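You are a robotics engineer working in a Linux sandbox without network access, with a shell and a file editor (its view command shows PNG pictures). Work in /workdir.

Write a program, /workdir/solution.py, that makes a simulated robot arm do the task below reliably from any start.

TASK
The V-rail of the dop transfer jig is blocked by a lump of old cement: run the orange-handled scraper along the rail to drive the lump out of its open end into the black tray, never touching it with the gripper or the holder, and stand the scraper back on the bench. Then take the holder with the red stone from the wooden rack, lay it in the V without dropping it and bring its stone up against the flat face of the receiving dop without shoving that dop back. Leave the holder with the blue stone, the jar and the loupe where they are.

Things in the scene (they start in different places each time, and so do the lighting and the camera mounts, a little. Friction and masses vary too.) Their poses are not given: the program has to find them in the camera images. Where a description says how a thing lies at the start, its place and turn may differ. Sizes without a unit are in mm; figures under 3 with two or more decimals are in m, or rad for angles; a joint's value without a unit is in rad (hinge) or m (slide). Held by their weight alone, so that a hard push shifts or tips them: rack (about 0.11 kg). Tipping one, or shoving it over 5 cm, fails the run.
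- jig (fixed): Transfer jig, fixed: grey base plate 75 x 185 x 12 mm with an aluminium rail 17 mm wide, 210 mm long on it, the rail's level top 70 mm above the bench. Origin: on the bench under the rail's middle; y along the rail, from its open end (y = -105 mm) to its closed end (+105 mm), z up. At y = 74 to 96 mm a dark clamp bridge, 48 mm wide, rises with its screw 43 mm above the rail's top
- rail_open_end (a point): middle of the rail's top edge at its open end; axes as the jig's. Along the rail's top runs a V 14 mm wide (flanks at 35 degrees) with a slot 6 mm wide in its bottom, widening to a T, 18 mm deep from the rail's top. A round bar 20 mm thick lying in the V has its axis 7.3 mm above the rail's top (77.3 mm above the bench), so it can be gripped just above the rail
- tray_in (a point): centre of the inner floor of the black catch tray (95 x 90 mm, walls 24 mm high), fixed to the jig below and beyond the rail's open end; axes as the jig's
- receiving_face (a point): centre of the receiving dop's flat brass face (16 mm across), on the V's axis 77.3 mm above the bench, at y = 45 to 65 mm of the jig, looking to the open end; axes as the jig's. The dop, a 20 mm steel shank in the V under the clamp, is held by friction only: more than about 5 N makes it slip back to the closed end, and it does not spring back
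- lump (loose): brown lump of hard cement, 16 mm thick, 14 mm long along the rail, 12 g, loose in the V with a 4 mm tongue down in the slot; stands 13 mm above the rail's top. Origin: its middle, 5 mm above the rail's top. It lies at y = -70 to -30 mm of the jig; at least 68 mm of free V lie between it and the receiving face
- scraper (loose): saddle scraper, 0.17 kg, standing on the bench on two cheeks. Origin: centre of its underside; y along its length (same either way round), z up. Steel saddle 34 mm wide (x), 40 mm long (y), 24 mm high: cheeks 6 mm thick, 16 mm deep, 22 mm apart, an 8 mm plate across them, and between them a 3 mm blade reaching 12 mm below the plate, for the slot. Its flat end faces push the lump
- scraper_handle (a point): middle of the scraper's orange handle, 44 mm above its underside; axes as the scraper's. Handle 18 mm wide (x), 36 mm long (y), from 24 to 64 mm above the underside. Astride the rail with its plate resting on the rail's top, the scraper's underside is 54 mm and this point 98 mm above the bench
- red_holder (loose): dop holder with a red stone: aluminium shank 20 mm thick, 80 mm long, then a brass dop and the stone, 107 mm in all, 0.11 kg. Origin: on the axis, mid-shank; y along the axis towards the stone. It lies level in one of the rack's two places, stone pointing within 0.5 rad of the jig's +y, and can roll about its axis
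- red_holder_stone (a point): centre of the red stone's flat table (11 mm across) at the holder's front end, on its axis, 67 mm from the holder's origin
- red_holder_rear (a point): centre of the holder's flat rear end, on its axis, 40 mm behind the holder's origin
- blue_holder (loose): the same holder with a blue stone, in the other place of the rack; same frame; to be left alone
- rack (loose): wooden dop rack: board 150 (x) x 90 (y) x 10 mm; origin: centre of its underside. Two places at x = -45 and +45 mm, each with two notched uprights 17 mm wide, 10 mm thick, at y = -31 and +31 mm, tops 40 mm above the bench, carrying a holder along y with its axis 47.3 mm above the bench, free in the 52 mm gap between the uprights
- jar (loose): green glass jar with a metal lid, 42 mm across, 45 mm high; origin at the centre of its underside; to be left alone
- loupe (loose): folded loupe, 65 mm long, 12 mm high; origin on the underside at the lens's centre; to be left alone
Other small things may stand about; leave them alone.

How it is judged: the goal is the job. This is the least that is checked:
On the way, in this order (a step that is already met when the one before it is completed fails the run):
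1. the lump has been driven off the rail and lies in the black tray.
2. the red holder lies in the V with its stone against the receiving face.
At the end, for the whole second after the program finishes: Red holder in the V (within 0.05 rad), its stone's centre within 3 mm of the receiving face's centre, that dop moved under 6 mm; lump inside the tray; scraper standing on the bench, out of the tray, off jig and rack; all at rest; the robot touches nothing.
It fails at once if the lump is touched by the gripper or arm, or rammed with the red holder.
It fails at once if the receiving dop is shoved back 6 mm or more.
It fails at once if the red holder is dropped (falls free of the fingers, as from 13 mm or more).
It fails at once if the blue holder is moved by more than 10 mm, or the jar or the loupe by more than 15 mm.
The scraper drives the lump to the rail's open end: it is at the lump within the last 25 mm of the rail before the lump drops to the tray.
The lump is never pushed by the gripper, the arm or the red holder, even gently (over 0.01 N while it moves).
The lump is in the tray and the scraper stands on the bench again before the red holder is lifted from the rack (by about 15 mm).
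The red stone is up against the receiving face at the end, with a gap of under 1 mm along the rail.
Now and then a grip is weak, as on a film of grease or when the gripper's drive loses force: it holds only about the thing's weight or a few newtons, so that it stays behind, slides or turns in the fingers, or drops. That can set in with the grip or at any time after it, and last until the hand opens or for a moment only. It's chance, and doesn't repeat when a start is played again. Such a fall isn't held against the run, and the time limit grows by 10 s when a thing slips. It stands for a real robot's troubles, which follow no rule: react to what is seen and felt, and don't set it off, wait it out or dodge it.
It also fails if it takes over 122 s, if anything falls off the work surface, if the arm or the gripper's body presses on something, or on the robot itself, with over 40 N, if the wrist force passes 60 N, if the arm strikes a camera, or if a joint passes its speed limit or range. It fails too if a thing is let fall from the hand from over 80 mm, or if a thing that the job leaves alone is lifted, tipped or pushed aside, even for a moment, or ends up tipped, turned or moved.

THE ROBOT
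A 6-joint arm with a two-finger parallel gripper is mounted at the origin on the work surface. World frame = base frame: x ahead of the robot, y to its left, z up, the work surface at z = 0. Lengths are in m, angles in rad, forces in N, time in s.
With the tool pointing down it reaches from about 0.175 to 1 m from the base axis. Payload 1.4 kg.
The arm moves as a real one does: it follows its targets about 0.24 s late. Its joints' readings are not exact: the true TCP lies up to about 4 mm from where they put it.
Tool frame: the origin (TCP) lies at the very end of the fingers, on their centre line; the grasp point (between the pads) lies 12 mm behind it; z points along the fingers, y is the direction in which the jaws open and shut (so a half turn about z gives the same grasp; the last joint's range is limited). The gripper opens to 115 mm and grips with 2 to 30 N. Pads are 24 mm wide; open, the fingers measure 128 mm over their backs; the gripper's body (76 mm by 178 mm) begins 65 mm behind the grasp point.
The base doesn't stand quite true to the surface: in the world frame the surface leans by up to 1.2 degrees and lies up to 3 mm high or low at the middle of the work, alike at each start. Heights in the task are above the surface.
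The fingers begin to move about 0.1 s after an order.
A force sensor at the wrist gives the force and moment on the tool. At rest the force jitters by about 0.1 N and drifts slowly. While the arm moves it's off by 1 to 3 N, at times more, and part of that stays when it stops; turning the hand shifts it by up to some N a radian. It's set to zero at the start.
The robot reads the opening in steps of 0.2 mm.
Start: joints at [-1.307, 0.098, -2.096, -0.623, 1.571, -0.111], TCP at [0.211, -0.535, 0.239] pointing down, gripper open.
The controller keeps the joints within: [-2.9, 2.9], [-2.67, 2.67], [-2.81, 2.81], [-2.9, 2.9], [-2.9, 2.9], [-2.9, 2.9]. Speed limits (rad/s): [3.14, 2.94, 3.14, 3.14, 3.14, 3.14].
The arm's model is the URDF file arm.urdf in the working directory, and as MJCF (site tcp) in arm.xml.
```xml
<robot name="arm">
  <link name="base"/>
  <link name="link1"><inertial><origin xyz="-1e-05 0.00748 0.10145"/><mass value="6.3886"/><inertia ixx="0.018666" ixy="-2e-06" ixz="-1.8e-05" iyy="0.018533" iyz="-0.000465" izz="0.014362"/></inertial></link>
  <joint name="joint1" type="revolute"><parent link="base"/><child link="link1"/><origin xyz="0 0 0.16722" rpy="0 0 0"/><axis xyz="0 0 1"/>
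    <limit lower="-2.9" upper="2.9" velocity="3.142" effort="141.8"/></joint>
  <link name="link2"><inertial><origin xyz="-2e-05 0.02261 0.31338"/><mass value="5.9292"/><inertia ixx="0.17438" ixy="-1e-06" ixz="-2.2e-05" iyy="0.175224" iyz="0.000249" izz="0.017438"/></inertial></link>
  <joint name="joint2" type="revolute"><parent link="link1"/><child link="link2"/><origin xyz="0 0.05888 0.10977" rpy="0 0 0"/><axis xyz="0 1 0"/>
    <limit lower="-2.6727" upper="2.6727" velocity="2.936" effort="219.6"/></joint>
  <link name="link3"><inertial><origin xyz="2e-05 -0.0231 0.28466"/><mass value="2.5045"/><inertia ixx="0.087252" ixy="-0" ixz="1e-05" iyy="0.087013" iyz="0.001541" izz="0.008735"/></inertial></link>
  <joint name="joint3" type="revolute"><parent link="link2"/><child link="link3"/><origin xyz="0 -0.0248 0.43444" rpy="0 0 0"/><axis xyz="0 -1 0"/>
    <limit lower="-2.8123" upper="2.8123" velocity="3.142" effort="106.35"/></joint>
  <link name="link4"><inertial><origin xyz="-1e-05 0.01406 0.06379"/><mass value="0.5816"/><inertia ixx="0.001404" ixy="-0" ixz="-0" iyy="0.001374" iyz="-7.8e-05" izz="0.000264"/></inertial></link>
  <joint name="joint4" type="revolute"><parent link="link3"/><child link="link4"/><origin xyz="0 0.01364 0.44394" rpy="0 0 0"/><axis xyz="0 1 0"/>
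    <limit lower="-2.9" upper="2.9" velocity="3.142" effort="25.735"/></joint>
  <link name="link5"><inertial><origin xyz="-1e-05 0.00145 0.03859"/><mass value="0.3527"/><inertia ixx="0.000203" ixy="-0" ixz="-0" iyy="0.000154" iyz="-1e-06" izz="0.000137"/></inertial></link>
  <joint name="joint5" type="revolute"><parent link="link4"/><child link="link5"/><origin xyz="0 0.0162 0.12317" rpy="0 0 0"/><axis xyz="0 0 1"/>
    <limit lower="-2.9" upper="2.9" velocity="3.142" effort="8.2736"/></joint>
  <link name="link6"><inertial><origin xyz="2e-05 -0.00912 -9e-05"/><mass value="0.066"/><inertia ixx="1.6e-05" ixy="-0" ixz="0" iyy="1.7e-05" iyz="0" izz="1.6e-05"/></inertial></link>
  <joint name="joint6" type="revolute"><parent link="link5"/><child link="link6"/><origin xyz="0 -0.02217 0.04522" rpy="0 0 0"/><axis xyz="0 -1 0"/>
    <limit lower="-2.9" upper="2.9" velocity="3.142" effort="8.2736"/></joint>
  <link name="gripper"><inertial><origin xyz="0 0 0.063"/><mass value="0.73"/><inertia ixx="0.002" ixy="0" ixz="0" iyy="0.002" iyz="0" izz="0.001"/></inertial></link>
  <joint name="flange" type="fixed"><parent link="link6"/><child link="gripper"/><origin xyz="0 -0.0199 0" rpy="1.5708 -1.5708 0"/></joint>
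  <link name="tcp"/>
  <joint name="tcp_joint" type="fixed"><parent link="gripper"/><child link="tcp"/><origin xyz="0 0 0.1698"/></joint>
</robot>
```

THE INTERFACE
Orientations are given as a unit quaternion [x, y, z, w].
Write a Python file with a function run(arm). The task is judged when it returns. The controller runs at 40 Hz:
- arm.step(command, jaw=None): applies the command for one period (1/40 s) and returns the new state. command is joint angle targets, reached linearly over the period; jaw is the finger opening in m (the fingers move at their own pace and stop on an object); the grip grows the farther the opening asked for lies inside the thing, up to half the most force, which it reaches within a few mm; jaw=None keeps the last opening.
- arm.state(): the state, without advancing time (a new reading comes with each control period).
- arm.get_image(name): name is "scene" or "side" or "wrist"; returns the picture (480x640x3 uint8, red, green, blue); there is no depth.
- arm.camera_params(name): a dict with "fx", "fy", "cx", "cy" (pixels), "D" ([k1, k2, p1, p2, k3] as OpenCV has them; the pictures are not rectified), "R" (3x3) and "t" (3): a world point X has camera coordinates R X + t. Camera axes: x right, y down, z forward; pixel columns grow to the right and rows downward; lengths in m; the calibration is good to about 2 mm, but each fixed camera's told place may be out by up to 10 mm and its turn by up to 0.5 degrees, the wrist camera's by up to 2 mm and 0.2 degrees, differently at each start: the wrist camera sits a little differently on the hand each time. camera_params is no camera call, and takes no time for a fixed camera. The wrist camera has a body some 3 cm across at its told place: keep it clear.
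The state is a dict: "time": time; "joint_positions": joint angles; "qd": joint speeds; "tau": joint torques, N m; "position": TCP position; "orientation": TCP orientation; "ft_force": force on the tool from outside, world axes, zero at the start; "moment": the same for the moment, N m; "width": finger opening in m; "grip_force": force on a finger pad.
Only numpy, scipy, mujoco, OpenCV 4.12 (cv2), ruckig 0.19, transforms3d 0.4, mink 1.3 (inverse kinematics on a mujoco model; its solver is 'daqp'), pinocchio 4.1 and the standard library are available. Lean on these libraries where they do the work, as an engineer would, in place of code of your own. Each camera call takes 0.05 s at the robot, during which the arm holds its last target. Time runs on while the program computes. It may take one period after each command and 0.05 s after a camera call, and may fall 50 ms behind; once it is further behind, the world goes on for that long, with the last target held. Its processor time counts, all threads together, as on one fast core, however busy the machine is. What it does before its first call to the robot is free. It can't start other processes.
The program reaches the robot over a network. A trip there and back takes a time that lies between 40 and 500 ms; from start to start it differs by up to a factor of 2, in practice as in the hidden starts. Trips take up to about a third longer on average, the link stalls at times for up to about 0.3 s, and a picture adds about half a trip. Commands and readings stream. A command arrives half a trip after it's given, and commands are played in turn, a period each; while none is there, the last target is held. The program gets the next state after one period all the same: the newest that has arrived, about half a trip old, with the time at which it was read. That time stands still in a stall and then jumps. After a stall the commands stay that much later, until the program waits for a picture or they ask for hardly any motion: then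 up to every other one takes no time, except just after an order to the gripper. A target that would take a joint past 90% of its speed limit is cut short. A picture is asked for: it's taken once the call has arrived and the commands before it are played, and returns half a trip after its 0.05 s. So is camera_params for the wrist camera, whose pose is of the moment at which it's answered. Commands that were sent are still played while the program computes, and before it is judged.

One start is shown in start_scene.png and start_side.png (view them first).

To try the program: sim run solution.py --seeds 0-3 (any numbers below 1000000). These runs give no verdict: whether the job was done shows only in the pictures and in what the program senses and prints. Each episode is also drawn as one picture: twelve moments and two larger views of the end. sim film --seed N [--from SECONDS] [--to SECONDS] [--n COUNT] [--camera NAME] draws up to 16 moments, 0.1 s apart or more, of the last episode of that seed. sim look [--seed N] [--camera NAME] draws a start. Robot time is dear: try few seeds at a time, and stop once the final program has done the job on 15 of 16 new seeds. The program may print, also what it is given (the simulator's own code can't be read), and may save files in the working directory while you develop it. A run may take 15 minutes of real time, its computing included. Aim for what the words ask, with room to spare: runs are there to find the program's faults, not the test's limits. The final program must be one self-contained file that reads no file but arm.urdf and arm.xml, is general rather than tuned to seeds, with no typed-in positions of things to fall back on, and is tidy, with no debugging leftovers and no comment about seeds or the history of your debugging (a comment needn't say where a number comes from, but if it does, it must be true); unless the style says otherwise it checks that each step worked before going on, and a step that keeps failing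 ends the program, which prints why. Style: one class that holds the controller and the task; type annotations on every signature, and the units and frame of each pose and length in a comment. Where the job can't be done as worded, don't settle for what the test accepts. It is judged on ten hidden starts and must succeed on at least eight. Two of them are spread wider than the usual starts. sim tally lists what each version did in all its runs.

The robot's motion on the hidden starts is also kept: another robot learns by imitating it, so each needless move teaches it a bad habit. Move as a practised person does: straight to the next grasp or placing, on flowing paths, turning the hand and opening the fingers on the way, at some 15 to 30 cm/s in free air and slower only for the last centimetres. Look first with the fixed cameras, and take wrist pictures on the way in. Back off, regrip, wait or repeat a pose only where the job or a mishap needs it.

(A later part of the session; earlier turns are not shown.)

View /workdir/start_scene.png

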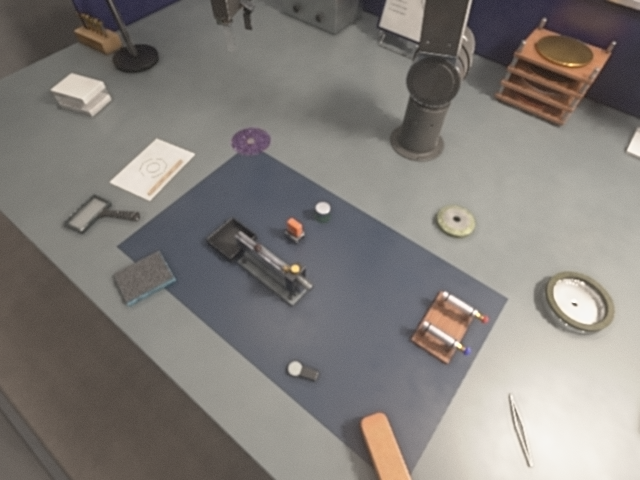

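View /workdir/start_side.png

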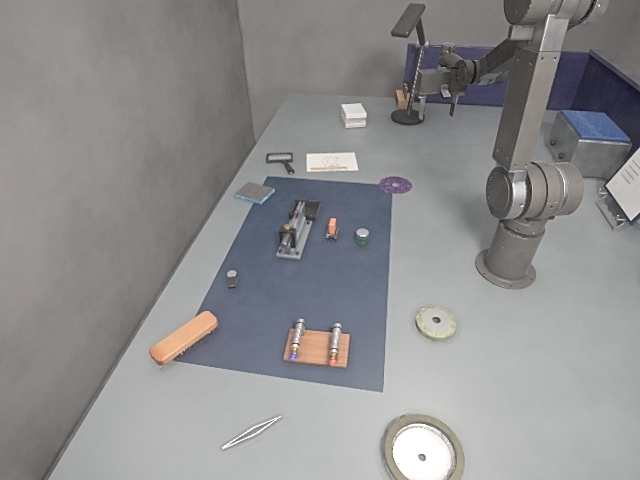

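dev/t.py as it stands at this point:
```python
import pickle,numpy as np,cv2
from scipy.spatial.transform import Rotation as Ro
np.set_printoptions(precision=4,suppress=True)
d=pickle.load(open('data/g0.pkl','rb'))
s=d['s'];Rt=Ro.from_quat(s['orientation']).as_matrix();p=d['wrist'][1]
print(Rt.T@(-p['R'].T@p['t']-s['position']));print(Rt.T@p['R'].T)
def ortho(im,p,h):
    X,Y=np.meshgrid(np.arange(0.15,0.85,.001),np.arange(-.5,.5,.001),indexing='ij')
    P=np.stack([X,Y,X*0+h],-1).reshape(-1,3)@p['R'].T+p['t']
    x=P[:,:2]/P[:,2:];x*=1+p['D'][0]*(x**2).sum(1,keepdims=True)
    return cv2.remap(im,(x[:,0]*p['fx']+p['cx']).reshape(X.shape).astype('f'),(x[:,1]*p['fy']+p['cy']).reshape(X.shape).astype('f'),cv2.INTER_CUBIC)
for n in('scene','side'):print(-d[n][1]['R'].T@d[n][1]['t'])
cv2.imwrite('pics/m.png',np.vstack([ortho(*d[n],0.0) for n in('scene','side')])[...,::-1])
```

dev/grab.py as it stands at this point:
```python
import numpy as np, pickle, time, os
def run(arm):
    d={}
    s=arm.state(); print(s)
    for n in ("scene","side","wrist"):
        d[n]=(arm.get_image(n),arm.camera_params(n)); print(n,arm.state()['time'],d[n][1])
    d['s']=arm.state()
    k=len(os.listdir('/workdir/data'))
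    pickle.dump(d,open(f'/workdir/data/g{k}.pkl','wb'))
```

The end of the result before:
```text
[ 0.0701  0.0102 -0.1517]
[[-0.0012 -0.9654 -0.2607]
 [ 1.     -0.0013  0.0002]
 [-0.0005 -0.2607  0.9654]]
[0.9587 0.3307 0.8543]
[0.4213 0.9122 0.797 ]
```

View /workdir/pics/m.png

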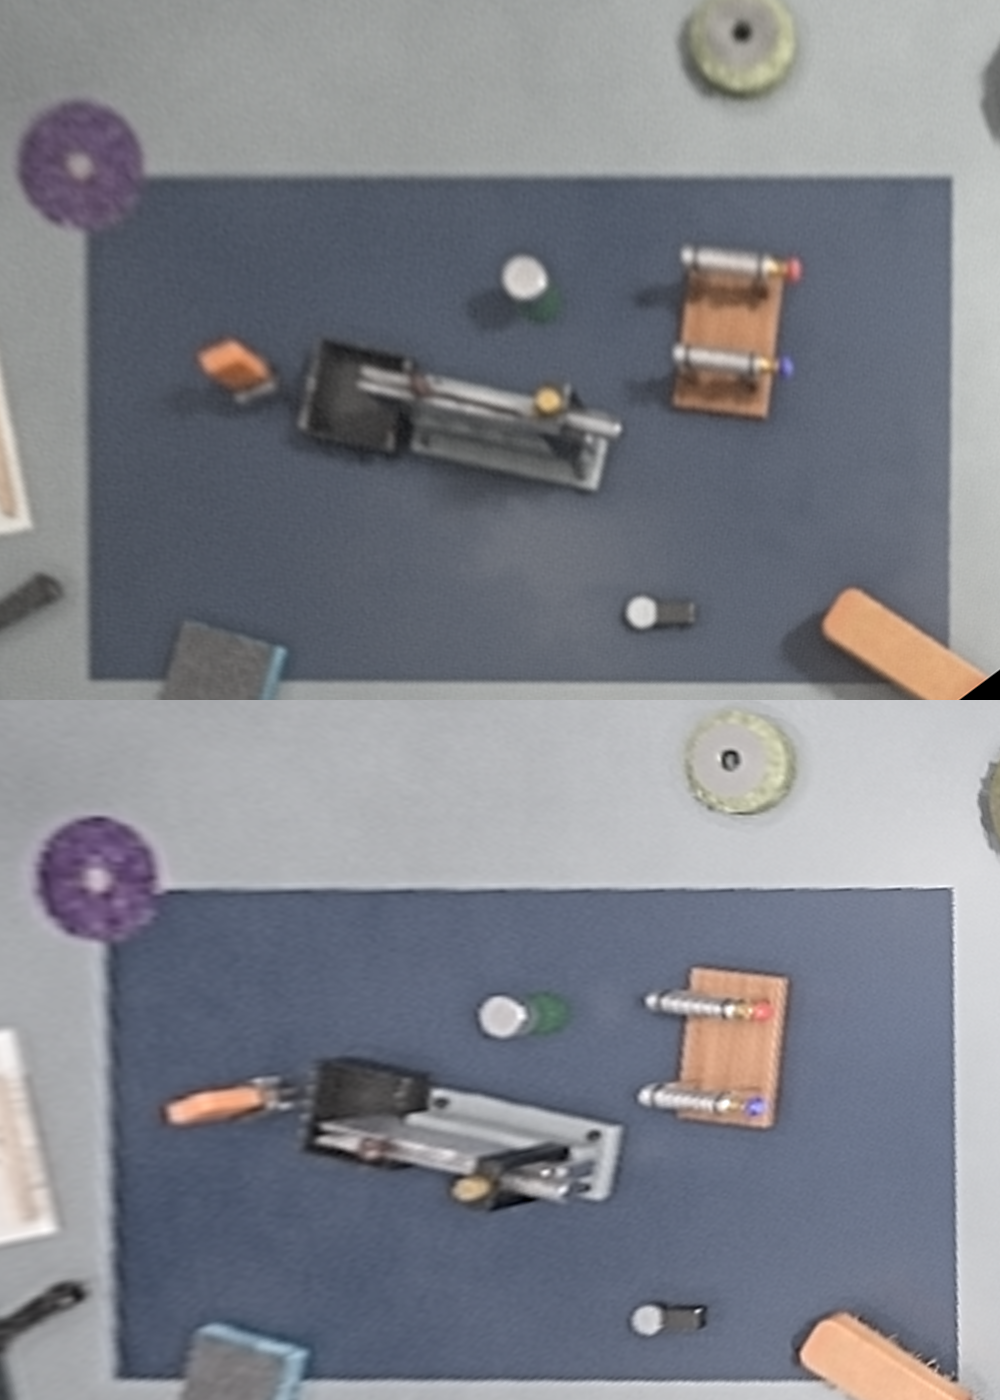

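```bash
cd /workdir; cat > dev/survey.py <<'E'
import numpy as np, pickle, mujoco
from scipy.spatial.transform import Rotation as Ro
m=mujoco.MjModel.from_xml_path('arm.xml');d=mujoco.MjData(m)
def fk(q):
    d.qpos[:]=q;mujoco.mj_kinematics(m,d);mujoco.mj_comPos(m,d);return d.site_xpos[0].copy(),d.site_xmat[0].reshape(3,3).copy()
def ik(q,x):
    R=Ro.from_euler('z',x[3]).as_matrix()@np.diag([1,-1,-1]);J=np.zeros((6,6))
    for i in range(4):
        p,r=fk(q);mujoco.mj_jacSite(m,d,J[:3],J[3:],0)
        q=q+np.linalg.solve(J,np.r_[x[:3]-p,Ro.from_matrix(R@r.T).as_rotvec()])
    return q
def run(arm):
    s=arm.state();S={'q':s['joint_positions'].copy()};p,r=fk(S['q']);S['x']=np.r_[p,np.arctan2(r[1,0],r[0,0])]
    log=[];pics=[]
    def step(j=None):
        s=arm.step(S['q'],j);log.append((S['q'].copy(),s))
    def go(x,T,j=None):
        x0=S['x'];x=np.array(x)
        for u in np.linspace(0,1,int(T*40)+1)[1:]:
            S['q']=ik(S['q'],x0+(x-x0)*u**3*(10-15*u+6*u*u));step(j)
        S['x']=x
    def pic():
        for i in range(16):step()
        im=arm.get_image('wrist');s=arm.state();pics.append((im,arm.camera_params('wrist'),s))
    H=np.pi/2
    go([.535,-.27,.16,H],3);pic()
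    go([.535,-.27,.10,H],1,.06);pic()
    go([.56,-.08,.25,H-.2],1.5);pic()
    go([.57,-.02,.16,H-.2],1);pic()
    go([.57,-.02,.125,H-.2],.7,.03);pic()
    go([.48,.2,.2,H-.1],1.5);pic()
    go([.435,.22,.11,H-.1],1,.06);pic()
    go([.57,0,.22,0],2);pic()
    go([.575,0.0,.17,-H-.2],2,0.);pic()
    pickle.dump((log,pics),open('/workdir/data/survey.pkl','wb'))
E
sim run dev/survey.py --seeds 0; python -c "
import pickle,cv2,numpy as np
from scipy.spatial.transform import Rotation as Ro
np.set_printoptions(precision=4,suppress=True)
log,p=pickle.load(open('data/survey.pkl','rb'))
a=[x[0][...,::-1] for x in p]
cv2.imwrite('pics/m.png',np.vstack([np.hstack(a[:2]),np.hstack(a[2:4]),np.hstack(a[4:6])]))
cv2.imwrite('pics/m2.png',np.vstack([np.hstack(a[6:8]),np.hstack([a[8],a[8]*0])]))
for im,c,s in p:
  Rt=Ro.from_quat(s['orientation']).as_matrix();print(s['time'],s['position'],s['width'],s['ft_force'],Rt.T@(-c['R'].T@c['t']-s['position']),Ro.from_matrix(Rt.T@c['R'].T).as_rotvec())
"
```

View /workdir/pics/m.png

View /workdir/pics/m2.png

```text
seed 0: ran (29.29 s)
  peaks (forces smoothed over 0.04 s; joint_speed as a share of its limit): {'wrist_N': 0.65, 'joint_speed': 0.5}
seed 0 drawn, picture: /workdir/pics/film_2_0.png
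1 run
3.9 [ 0.5349 -0.2701  0.16  ] 0.115107 [-0.7466 -1.1425 -0.301 ] [ 0.0701  0.0102 -0.1516] [-0.2073 -0.2068  1.5618]
6.55 [ 0.5351 -0.27    0.1003] 0.060024 [-0.5214 -1.0058 -0.0273] [ 0.0701  0.0102 -0.1515] [-0.207  -0.2069  1.5621]
9.575 [ 0.5599 -0.0803  0.2496] 0.060024 [-0.5129 -1.0955 -0.2026] [ 0.0704  0.0101 -0.1521] [-0.2077 -0.2064  1.5618]
12.125 [ 0.5701 -0.0203  0.1605] 0.060024 [-0.3146 -1.1239 -0.0475] [ 0.0703  0.0101 -0.1512] [-0.2068 -0.2073  1.5617]
14.3917 [ 0.5701 -0.02    0.1253] 0.030012 [-0.7932 -0.8493  0.1479] [ 0.0701  0.0102 -0.1514] [-0.2071 -0.2071  1.562 ]
17.4833 [0.4801 0.1996 0.1998] 0.030012 [-0.4927 -1.3234 -0.3287] [ 0.0704  0.01   -0.1519] [-0.2075 -0.2065  1.5616]
19.9917 [0.4353 0.22   0.1104] 0.060024 [-0.3194 -0.8705  0.322 ] [ 0.0701  0.01   -0.1513] [-0.207  -0.2074  1.5619]
23.6333 [0.5699 0.0002 0.2199] 0.060024 [-0.6639 -0.0329 -0.0542] [ 0.0702  0.0104 -0.1517] [-0.2072 -0.2068  1.5627]
27.325 [ 0.575 -0.     0.17 ] 0.000549 [0.5229 0.0841 0.0522] [ 0.07    0.0102 -0.1516] [-0.2073 -0.2068  1.5622]
```

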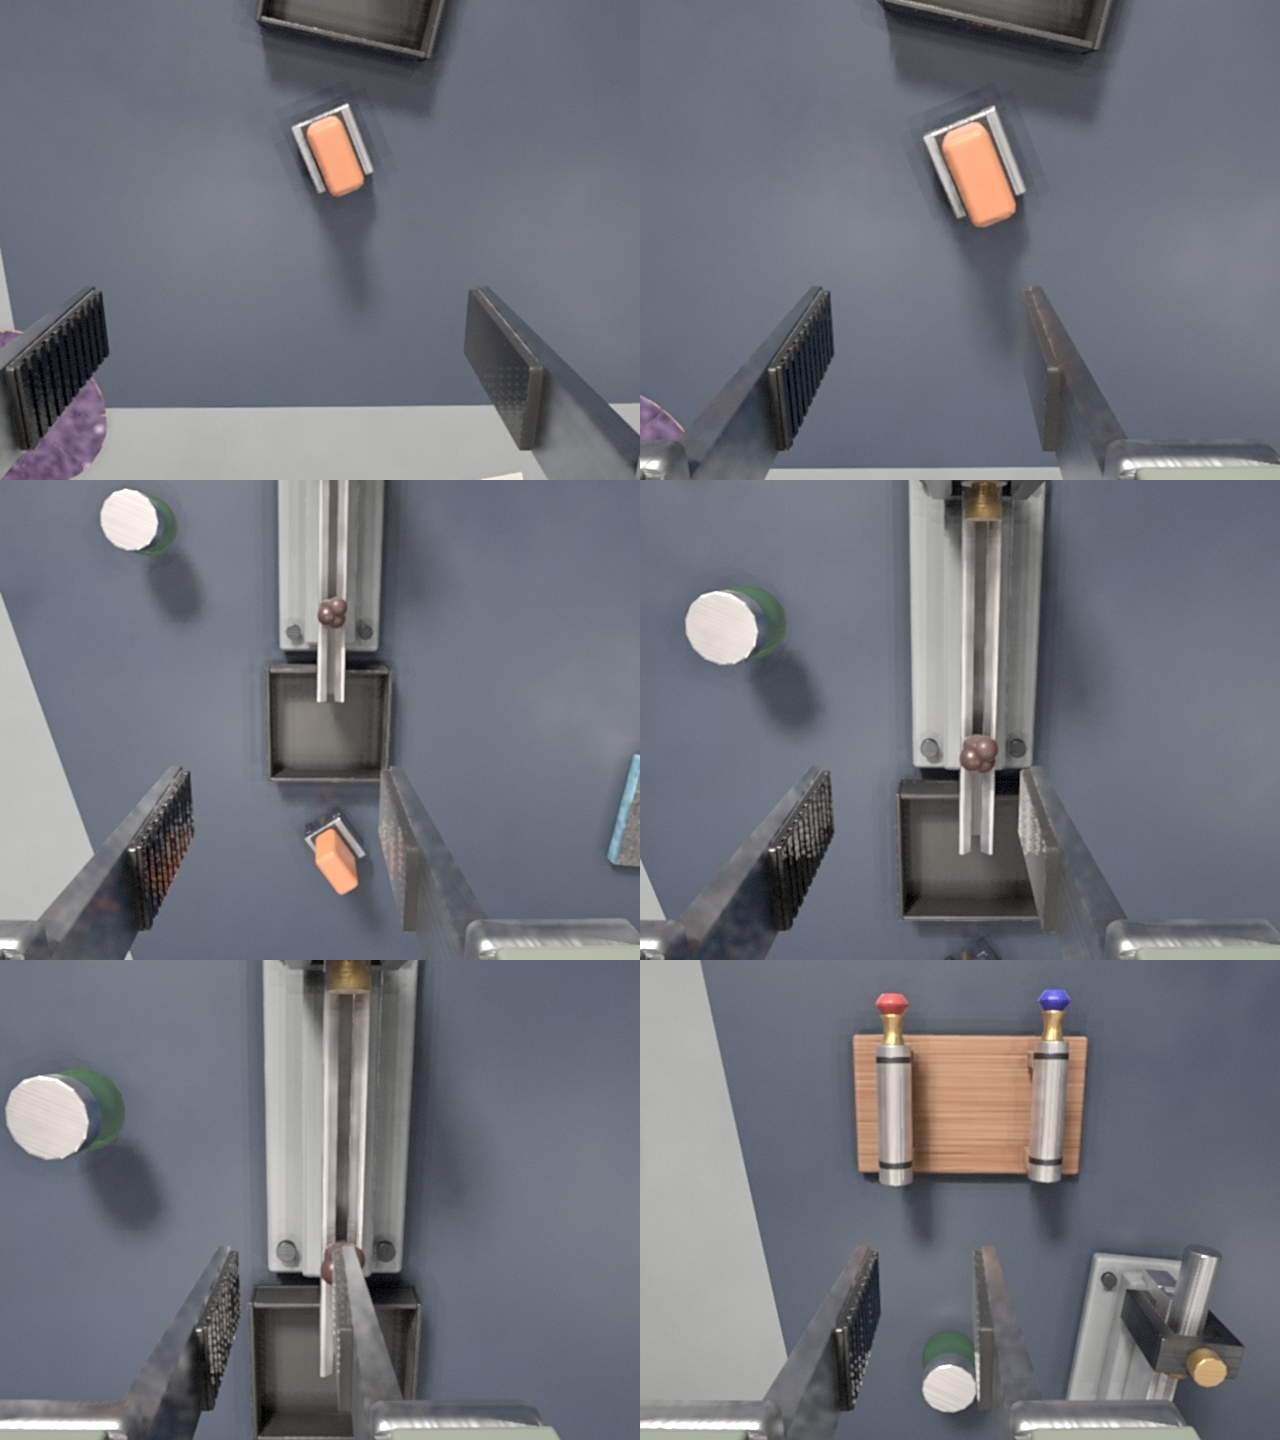

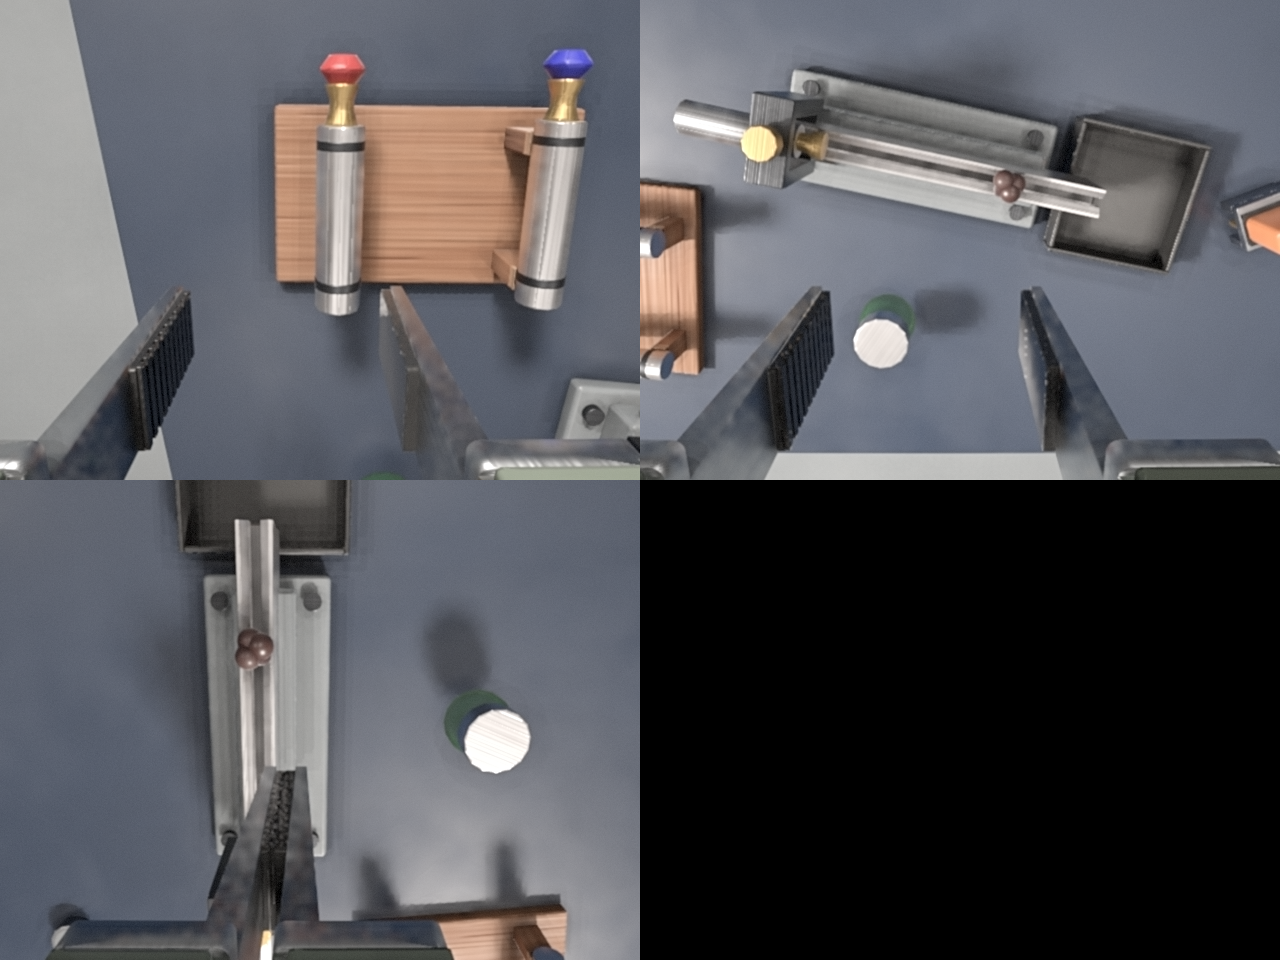

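```bash
cd /workdir; cat > dev/t.py <<'E'
import pickle,numpy as np,cv2,sys
sys.path.insert(0,'dev')
from survey import fk
np.set_printoptions(precision=2,suppress=True,linewidth=160)
log,p=pickle.load(open('data/survey.pkl','rb'))
for i in list(range(100,200,3)):
    q,s=log[i];print(i,round(s['time'],3),fk(q)[0]*1e3,s['position']*1e3,s['ft_force'],round(s['width']*1e3,1))
a=[cv2.resize(x,None,fx=3,fy=3,interpolation=cv2.INTER_CUBIC) for x in (p[4][0][0:200,250:450],p[6][0][30:230,240:440],p[1][0][70:270,240:440],p[8][0][20:220,160:360],p[7][0][50:250,20:220],p[3][0][220:420,240:440])]
cv2.imwrite('pics/m.png',np.vstack([np.hstack(a[:3]),np.hstack(a[3:])])[...,::-1])
E
python dev/t.py; python -c "import matplotlib"
```

View /workdir/pics/m.png

```bash
cd /workdir; rm pics/look_*; for s in $(seq 3 14); do sim look --seed $s >/dev/null; done; python -c "
import cv2,numpy as np,glob
a=[cv2.imread(f)[110:440,110:520] for f in sorted(glob.glob('pics/look_*'))]
cv2.imwrite('pics/m2.png',np.vstack([np.hstack(a[i:i+4]) for i in (0,4,8)]))"
```

View /workdir/pics/m2.png

```text
100 2.292 [ 524.98 -278.16  162.39] [ 430.77 -355.16  185.35] [ 0.   -0.07  0.38] 115.1
103 2.358 [ 528.76 -275.08  161.49] [ 442.79 -345.36  182.52] [-1.4  -0.32 -0.47] 115.1
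106 2.458 [ 531.51 -272.84  160.83] [ 459.73 -331.43  178.43] [-1.06 -0.56 -0.72] 115.1
109 2.542 [ 533.35 -271.34  160.39] [ 472.73 -320.7   175.27] [-2.21 -0.96  0.07] 115.1
112 2.6 [ 534.41 -270.48  160.14] [ 481.15 -313.73  173.23] [-1.07 -1.67 -0.38] 115.1
115 2.7 [ 534.89 -270.09  160.03] [ 494.18 -302.95  170.06] [-0.72 -0.13 -1.01] 115.1
118 2.733 [ 535. -270.  160.] [ 498.1  -299.69  169.1 ] [ 0.13 -0.2  -1.42] 115.1
121 2.808 [ 535. -270.  160.] [ 506.13 -293.02  167.14] [-0.3  -0.98 -0.56] 115.1
124 2.917 [ 535. -270.  160.] [ 515.75 -285.01  164.79] [ 0.34 -0.82 -0.37] 115.1
127 2.958 [ 535. -270.  160.] [ 518.83 -282.44  164.04] [-0.74 -0.85  0.31] 115.1
130 3.05 [ 535. -270.  160.] [ 524.42 -277.77  162.67] [-0.33 -1.5   0.35] 115.1
133 3.133 [ 535. -270.  160.] [ 528.18 -274.64  161.76] [-0.61 -1.1  -0.29] 115.1
136 4.45 [ 535.   -270.    159.99] [ 535. -270.  160.] [-0.77 -0.89 -0.19] 115.1
139 4.508 [ 535.   -270.    159.49] [ 535. -270.  160.] [-0.77 -1.   -0.23] 115.1
142 4.575 [ 535.   -270.    157.57] [ 535. -270.  160.] [-0.79 -0.93 -0.23] 115.1
145 4.658 [ 535.   -270.    153.79] [ 535. -270.  160.] [-0.77 -0.95 -0.13] 115.1
148 4.725 [ 535.   -270.    148.14] [ 535. -270.  160.] [-0.69 -0.93 -0.23] 115.1
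151 4.817 [ 535.   -270.    140.95] [ 535. -270.  160.] [-0.76 -0.93 -0.22] 115.1
154 4.858 [ 535.   -270.    132.81] [ 535. -270.  160.] [-0.83 -0.94 -0.24] 115.1
157 4.925 [ 535.   -270.    124.41] [ 535. -270.  160.] [-0.8  -0.99 -0.21] 115.1
160 5.05 [ 535.   -270.    116.51] [ 535.1  -270.06  159.92] [-0.78 -1.04 -0.09] 104.1
163 5.125 [ 535.   -270.    109.78] [ 535.32 -270.2   159.55] [-1.15 -1.07 -0.21] 92.8
166 5.183 [ 535.   -270.    104.74] [ 535.66 -270.42  158.85] [-0.86 -1.55  0.06] 83.6
169 5.275 [ 535.  -270.   101.6] [ 535.97 -270.62  155.85] [-0.5  -1.51  0.19] 69.0
172 5.342 [ 535.   -270.    100.23] [ 535.81 -270.52  151.73] [-0.56 -0.89  0.34] 62.2
175 5.408 [ 535. -270.  100.] [ 535.52 -270.33  146.25] [-0.85 -0.52 -0.42] 60.6
178 5.492 [ 535. -270.  100.] [ 535.22 -270.14  138.14] [-0.63 -1.43  0.53] 60.0
181 5.567 [ 535. -270.  100.] [ 534.96 -269.97  130.39] [-0.86 -1.47  0.41] 60.0
184 5.642 [ 535. -270.  100.] [ 534.83 -269.89  123.12] [-1.07 -1.02 -0.11] 60.0
187 5.683 [ 535. -270.  100.] [ 534.83 -269.89  119.4 ] [-0.11 -0.77  0.45] 60.0
190 5.792 [ 535. -270.  100.] [ 534.75 -269.84  111.09] [-0.31 -1.46  0.1 ] 60.0
193 7.05 [ 535.01 -269.93  100.05] [ 535.01 -270.    100.02] [-0.49 -0.87  0.04] 60.0
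196 7.142 [ 535.13 -269.03  100.76] [ 535.01 -270.    100.01] [-0.5  -0.8   0.05] 60.0
199 7.208 [ 535.48 -266.35  102.88] [ 535.   -270.    100.01] [-0.59 -0.82 -0.01] 60.0
Traceback (most recent call last):
  File "<string>", line 1, in <module>
    import matplotlib
ModuleNotFoundError: No module named 'matplotlib'
```

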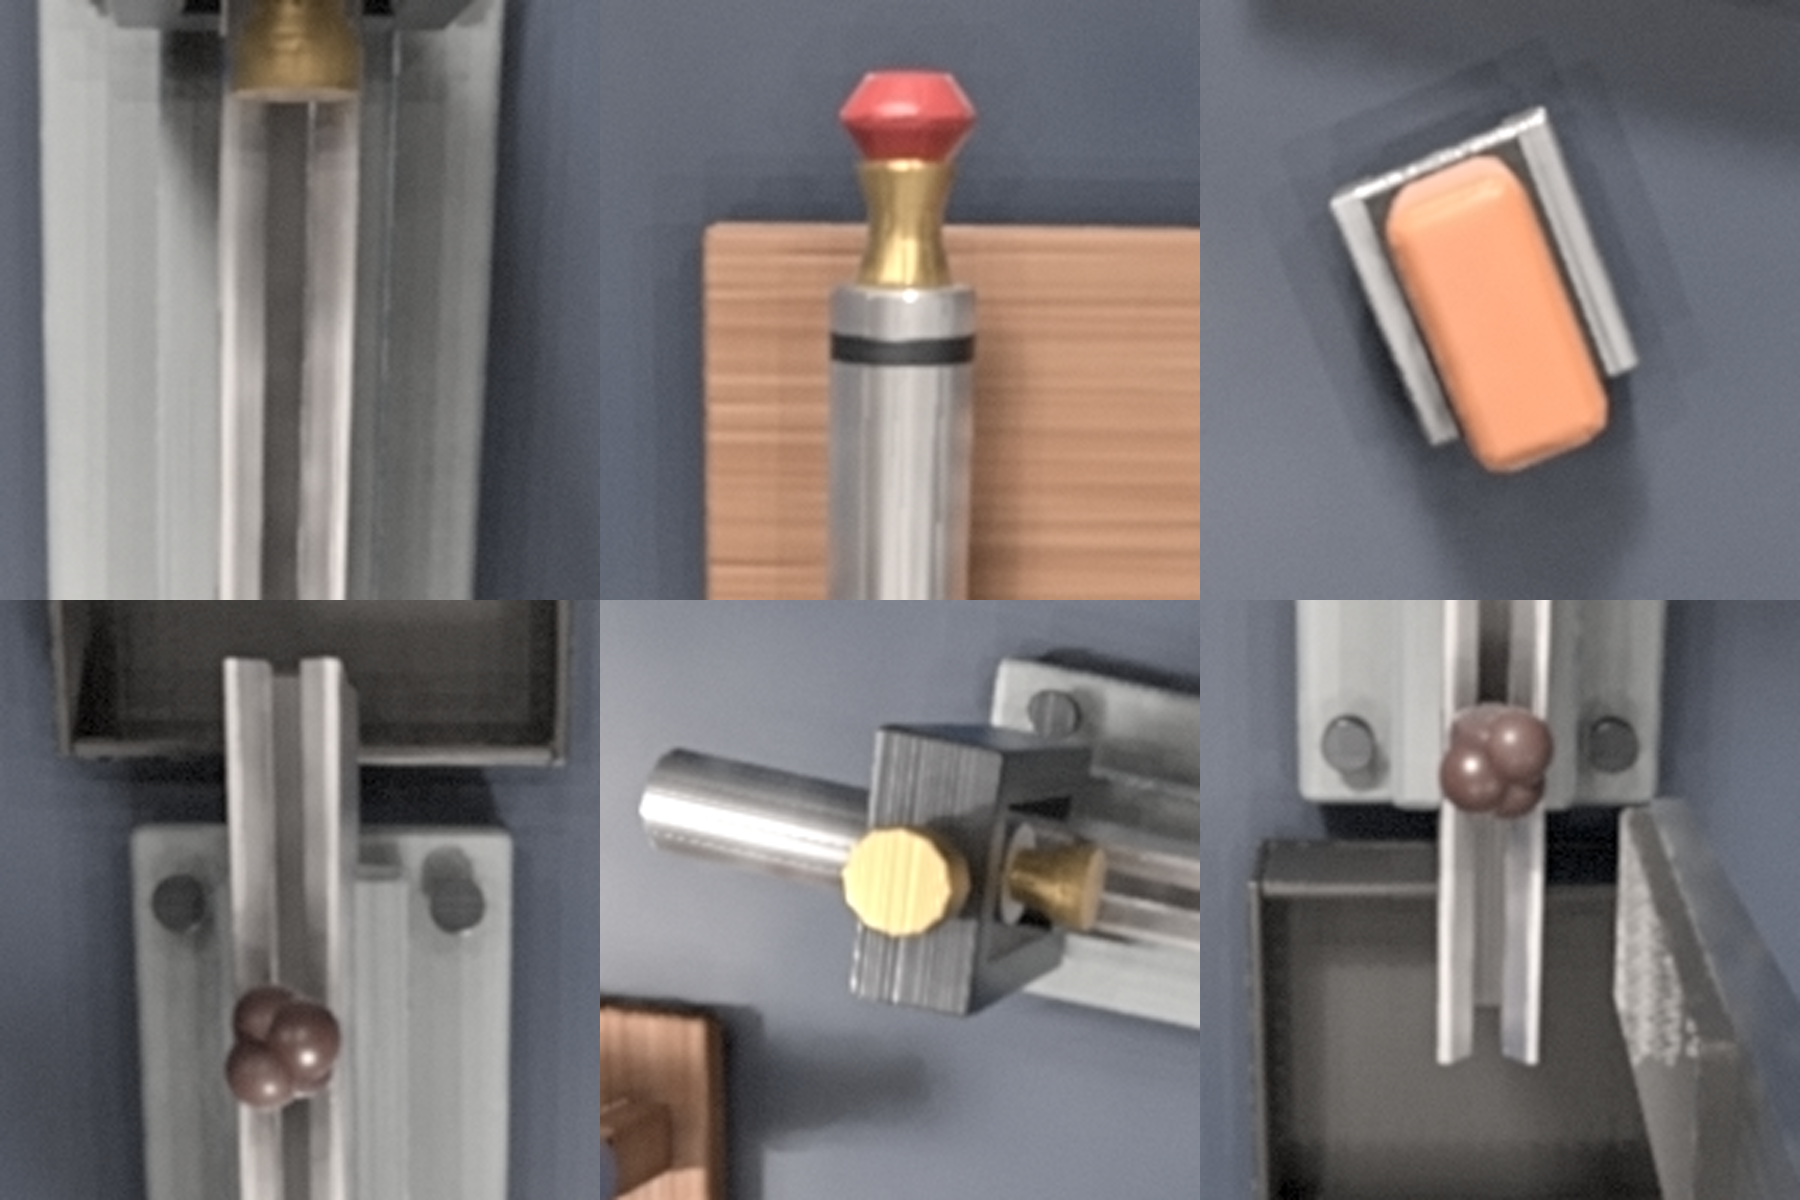

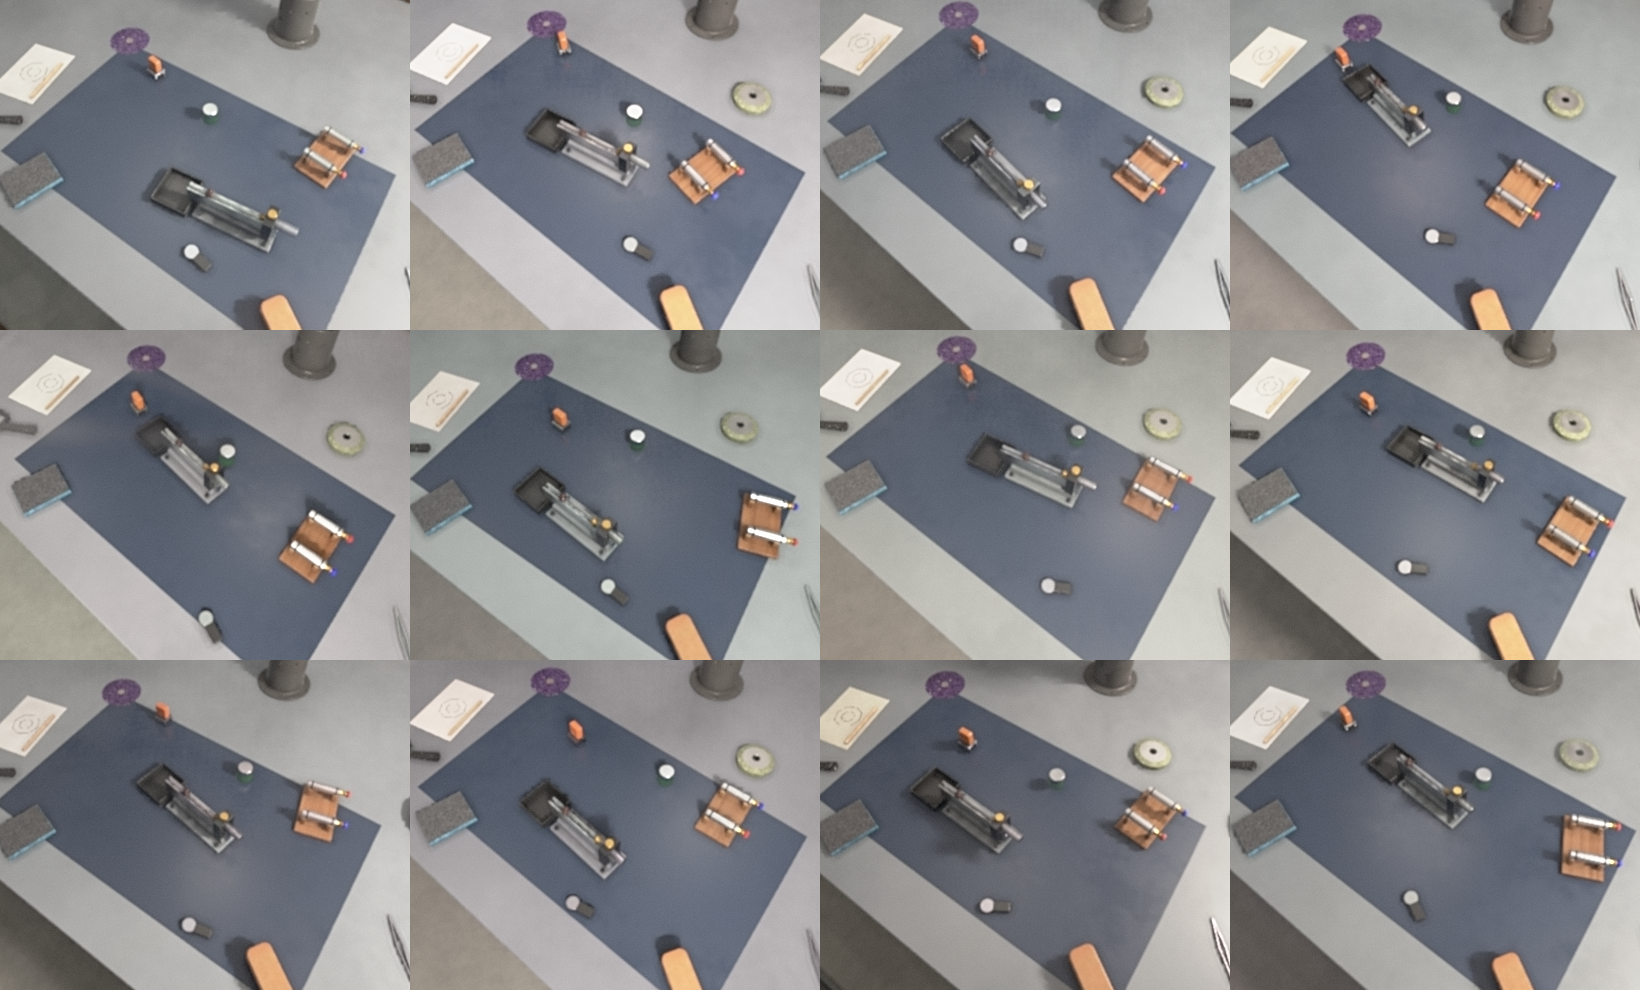

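```bash
cd /workdir; cat > dev/grab.py <<'E'
import numpy as np, pickle, time, os
def run(arm):
    d={}
    for n in ("scene","side"):
        d[n]=(arm.get_image(n),arm.camera_params(n))
    k=int(d['scene'][1]['fx']*1000); print(k,arm.state()['time'])
    pickle.dump(d,open(f'/workdir/data/g{k}.pkl','wb'))
E
sim run dev/grab.py --seeds 1-10 | grep -v peaks; cat > dev/t.py <<'E'
import pickle,numpy as np,cv2,sys
from scipy.spatial.transform import Rotation as Ro
np.set_printoptions(precision=2,suppress=True,linewidth=160)
log,p=pickle.load(open('data/survey.pkl','rb'))
def ortho(im,p,h,c,yaw,W=60,L=190,res=.25):
    Y,X=np.meshgrid(np.arange(-L,L,res),np.arange(-W,W,res))
    P=np.stack([X,Y,X*0+h],-1).reshape(-1,3)*1e-3@Ro.from_euler('z',yaw).as_matrix().T+c
    P=P@p['R'].T+p['t']
    x=P[:,:2]/P[:,2:];x*=1+p['D'][0]*(x**2).sum(1,keepdims=True)
    o=cv2.remap(im,(x[:,0]*p['fx']+p['cx']).reshape(X.shape).astype('f'),(x[:,1]*p['fy']+p['cy']).reshape(X.shape).astype('f'),cv2.INTER_CUBIC)
    for y in range(-180,190,20):cv2.line(o,(int((y+L)/res),0),(int((y+L)/res),15),(255,255,0));cv2.putText(o,str(y),(int((y+L)/res),28),0,.4,(255,255,0))
    return o
c=[.575,0,0]
cv2.imwrite('pics/m.png',np.vstack([ortho(*p[i][:2],h,c,-.19) for i,h in((7,12),(7,70),(2,12),(2,70))])[...,::-1])
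E
python dev/t.py
```

View /workdir/pics/m.png

```text
seed 1: ran (2.53 s)
  printed:
    382113 1.05
seed 2: ran (2.19 s)
  printed:
    382113 0.7333
seed 3: ran (2.13 s)
  printed:
    382113 0.7167
seed 4: ran (2.31 s)
  printed:
    382113 0.8667
seed 5: ran (2.45 s)
  printed:
    382113 0.9667
seed 6: ran (2.07 s)
  printed:
    382113 0.6583
seed 7: ran (2.44 s)
  printed:
    382113 0.9667
seed 8: ran (2.15 s)
  printed:
    382113 0.7333
seed 9: ran (2.51 s)
  printed:
    382113 1.025
seed 10: ran (2.24 s)
  printed:
    382113 0.8
10 run
```

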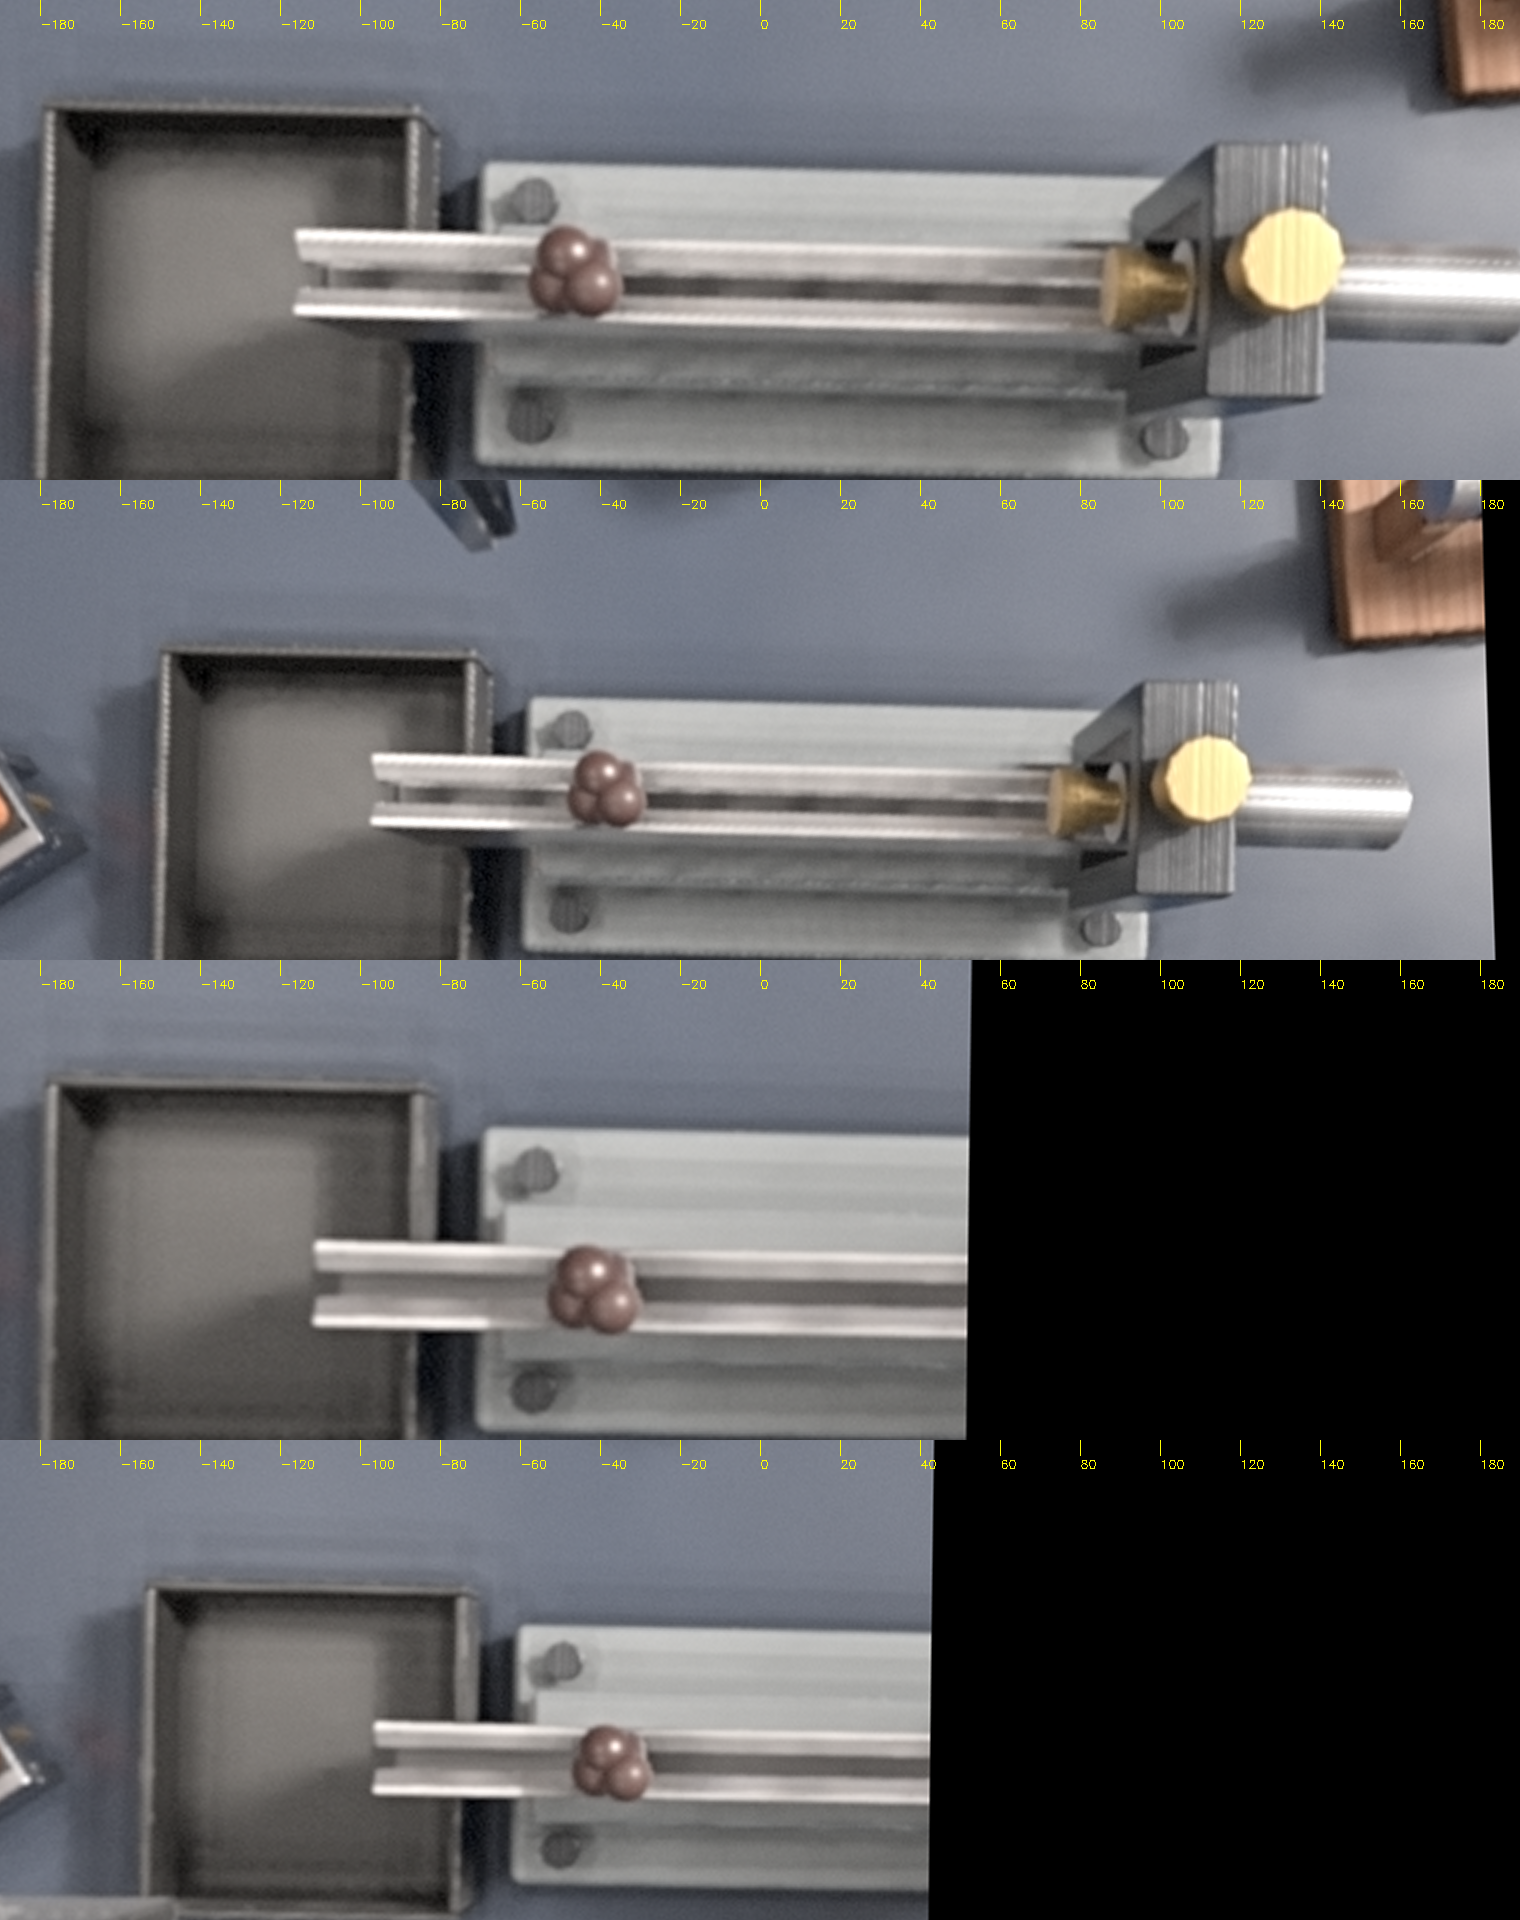

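```bash
cd /workdir; cat > dev/t.py <<'E'
import pickle,numpy as np
from scipy.optimize import least_squares
from scipy import signal
np.set_printoptions(precision=4,suppress=True,linewidth=160)
log,p=pickle.load(open('data/survey.pkl','rb'))
Q=np.array([l[0] for l in log]);T=np.array([l[1]['time'] for l in log]);M=np.array([l[1]['joint_positions'] for l in log])
cuts=[0]+list(np.cumsum([int(t*40)+16 for t in (3,1,1.5,1,.7,1.5,1,2,2)]))
for a,b in zip(cuts[:-1],cuts[1:]):
  print('seg',a,b)
  for j in range(6):
    if np.ptp(Q[a:b,j])<.05:continue
    tt=np.r_[T[a:b],p[cuts.index(a)][2]['time']]-T[a];mm=np.r_[M[a:b,j],p[cuts.index(a)][2]['joint_positions'][j]]
    t=np.arange(0,5,.005);u=np.interp(t,np.arange(b-a)/40,Q[a:b,j])-Q[a,j]
    def f(x):
        y=signal.lfilter(*signal.bilinear([1],[x[2]**2,x[1],1],200),u)
        return np.interp(tt-x[0],t,y)+Q[a,j]-mm
    r=least_squares(f,[.4,.15,.05]);print(j,r.x,r.x[0]+r.x[1],np.abs(r.fun).max(),np.ptp(Q[a:b,j]))
E
python dev/t.py
rm pics/look_*; mkdir -p looks; for s in $(seq 0 23); do for c in scene side; do f=$(sim look --seed $s --camera $c | cut -d' ' -f2); mv $f looks/${c}_$s.png; done; done; ls looks | wc -l
```

```text
seg 0 136
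0 [0.3046 0.2135 0.1179] 0.518167008914841 0.00033938813211054075 0.7331538618139756
1 [ 0.4133  0.1223 -0.0053] 0.535576636701564 0.001500799133632283 0.2040009177657271
2 [0.2186 0.2926 0.2016] 0.5111754076034556 0.002305617026507001 0.1003354071572291
3 [0.37   0.1501 0.0114] 0.5201438474361861 0.003757455270523846 0.185637139234908
5 [0.2855 0.2331 0.126 ] 0.5186258430382742 0.0009462076666539726 2.0336321240527346
seg 136 192
1 [0.515  0.1465 0.0184] 0.6615313069050038 0.0007518685132165137 0.12470323004826045
3 [0.4794 0.1918 0.0452] 0.6712341269374685 0.00042411066608860626 0.14821749448811916
seg 192 268
0 [0.4117 0.2884 0.1841] 0.7001127519080785 0.002449284078354652 0.3190977101556781
1 [0.4667 0.2337 0.1319] 0.7003684449122818 0.0028537501197168913 0.3493663007064327
3 [0.4117 0.2939 0.1809] 0.7055692389309736 0.0023424396790693303 0.3651722570983389
5 [0.4024 0.3017 0.1858] 0.7041153132380346 0.0030984022936162425 0.5190886808319852
seg 268 324
0 [0.5535 0.1784 0.0826] 0.7318491309311739 0.0003128985379272087 0.10773772591015687
1 [0.6183 0.1118 0.0128] 0.7301258214078505 0.0013248597865861411 0.17067028410829124
2 [0.6233 0.1071 0.0075] 0.7304118170626326 0.0009932848969445018 0.06599404019215704
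3 [0.5822 0.1563 0.    ] 0.738488235428119 0.0011644684771873193 0.23666432479469002
5 [0.5231 0.2115 0.1051] 0.7346269586209522 2.968209056297688e-05 0.10773772590943187
seg 324 368
1 [0.5123 0.1417 0.0548] 0.6540867039793724 0.0004277109480810837 0.07559144792765438
3 [0.4866 0.1836 0.0388] 0.6701508137947166 0.0003533103150900052 0.09270972552269086
seg 368 444
0 [0.4191 0.3015 0.2099] 0.7206862715999242 0.00571096147479605 0.4189208211303558
1 [0.4402 0.2786 0.1864] 0.7187358860896096 0.002625157925481736 0.260972841836562
2 [0.4247 0.278  0.1899] 0.702719452518253 0.000887737277885936 0.0847519104216472
3 [0.4447 0.2865 0.1868] 0.7312038696813827 0.0014143883169771554 0.18499910509897222
5 [0.4119 0.3128 0.2119] 0.7247369397503063 0.0037781104410672395 0.3189253357889221
seg 444 500
0 [0.46   0.2103 0.1129] 0.6702813923909638 0.00020536807867771456 0.06516399085315938
1 [0.545  0.1302 0.0203] 0.6752359763015966 0.0013688353468334705 0.1557263636714372
2 [0.5392 0.1322 0.    ] 0.6714048930516474 0.0011636802427039683 0.1359349097376965
3 [0.465  0.2119 0.0988] 0.676861686104383 0.0015362875596833803 0.291661179300739
5 [0.4374 0.2346 0.1282] 0.672019221968967 0.00014137631768385006 0.06516399085285562
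seg 500 596
0 [0.485  0.2057 0.0132] 0.6906711585216936 0.007170909741683565 0.4490960427868555
1 [0.3412 0.3064 0.2319] 0.647596773403006 0.0028498991202694918 0.09966459478024113
2 [ 0.465   0.247  -0.0109] 0.7120394819594749 0.0067149830761601415 0.2745954271469442
3 [ 0.4693  0.2269 -0.    ] 0.6962028052144552 0.0055204778415191 0.3584078600368933
5 [ 0.455   0.2439 -0.0241] 0.6989350725325814 0.015626674127583368 1.0216720934477106
seg 596 692
1 [0.5246 0.2234 0.1376] 0.7479965002243247 0.00010024047042836437 0.10209425271256811
3 [ 0.6084  0.1543 -0.0094] 0.762705877630138 0.0008676290396362196 0.12965966296169762
5 [0.5104 0.2407 0.1339] 0.7510656382602965 0.0019636799412112577 1.7717433412868941
48
```

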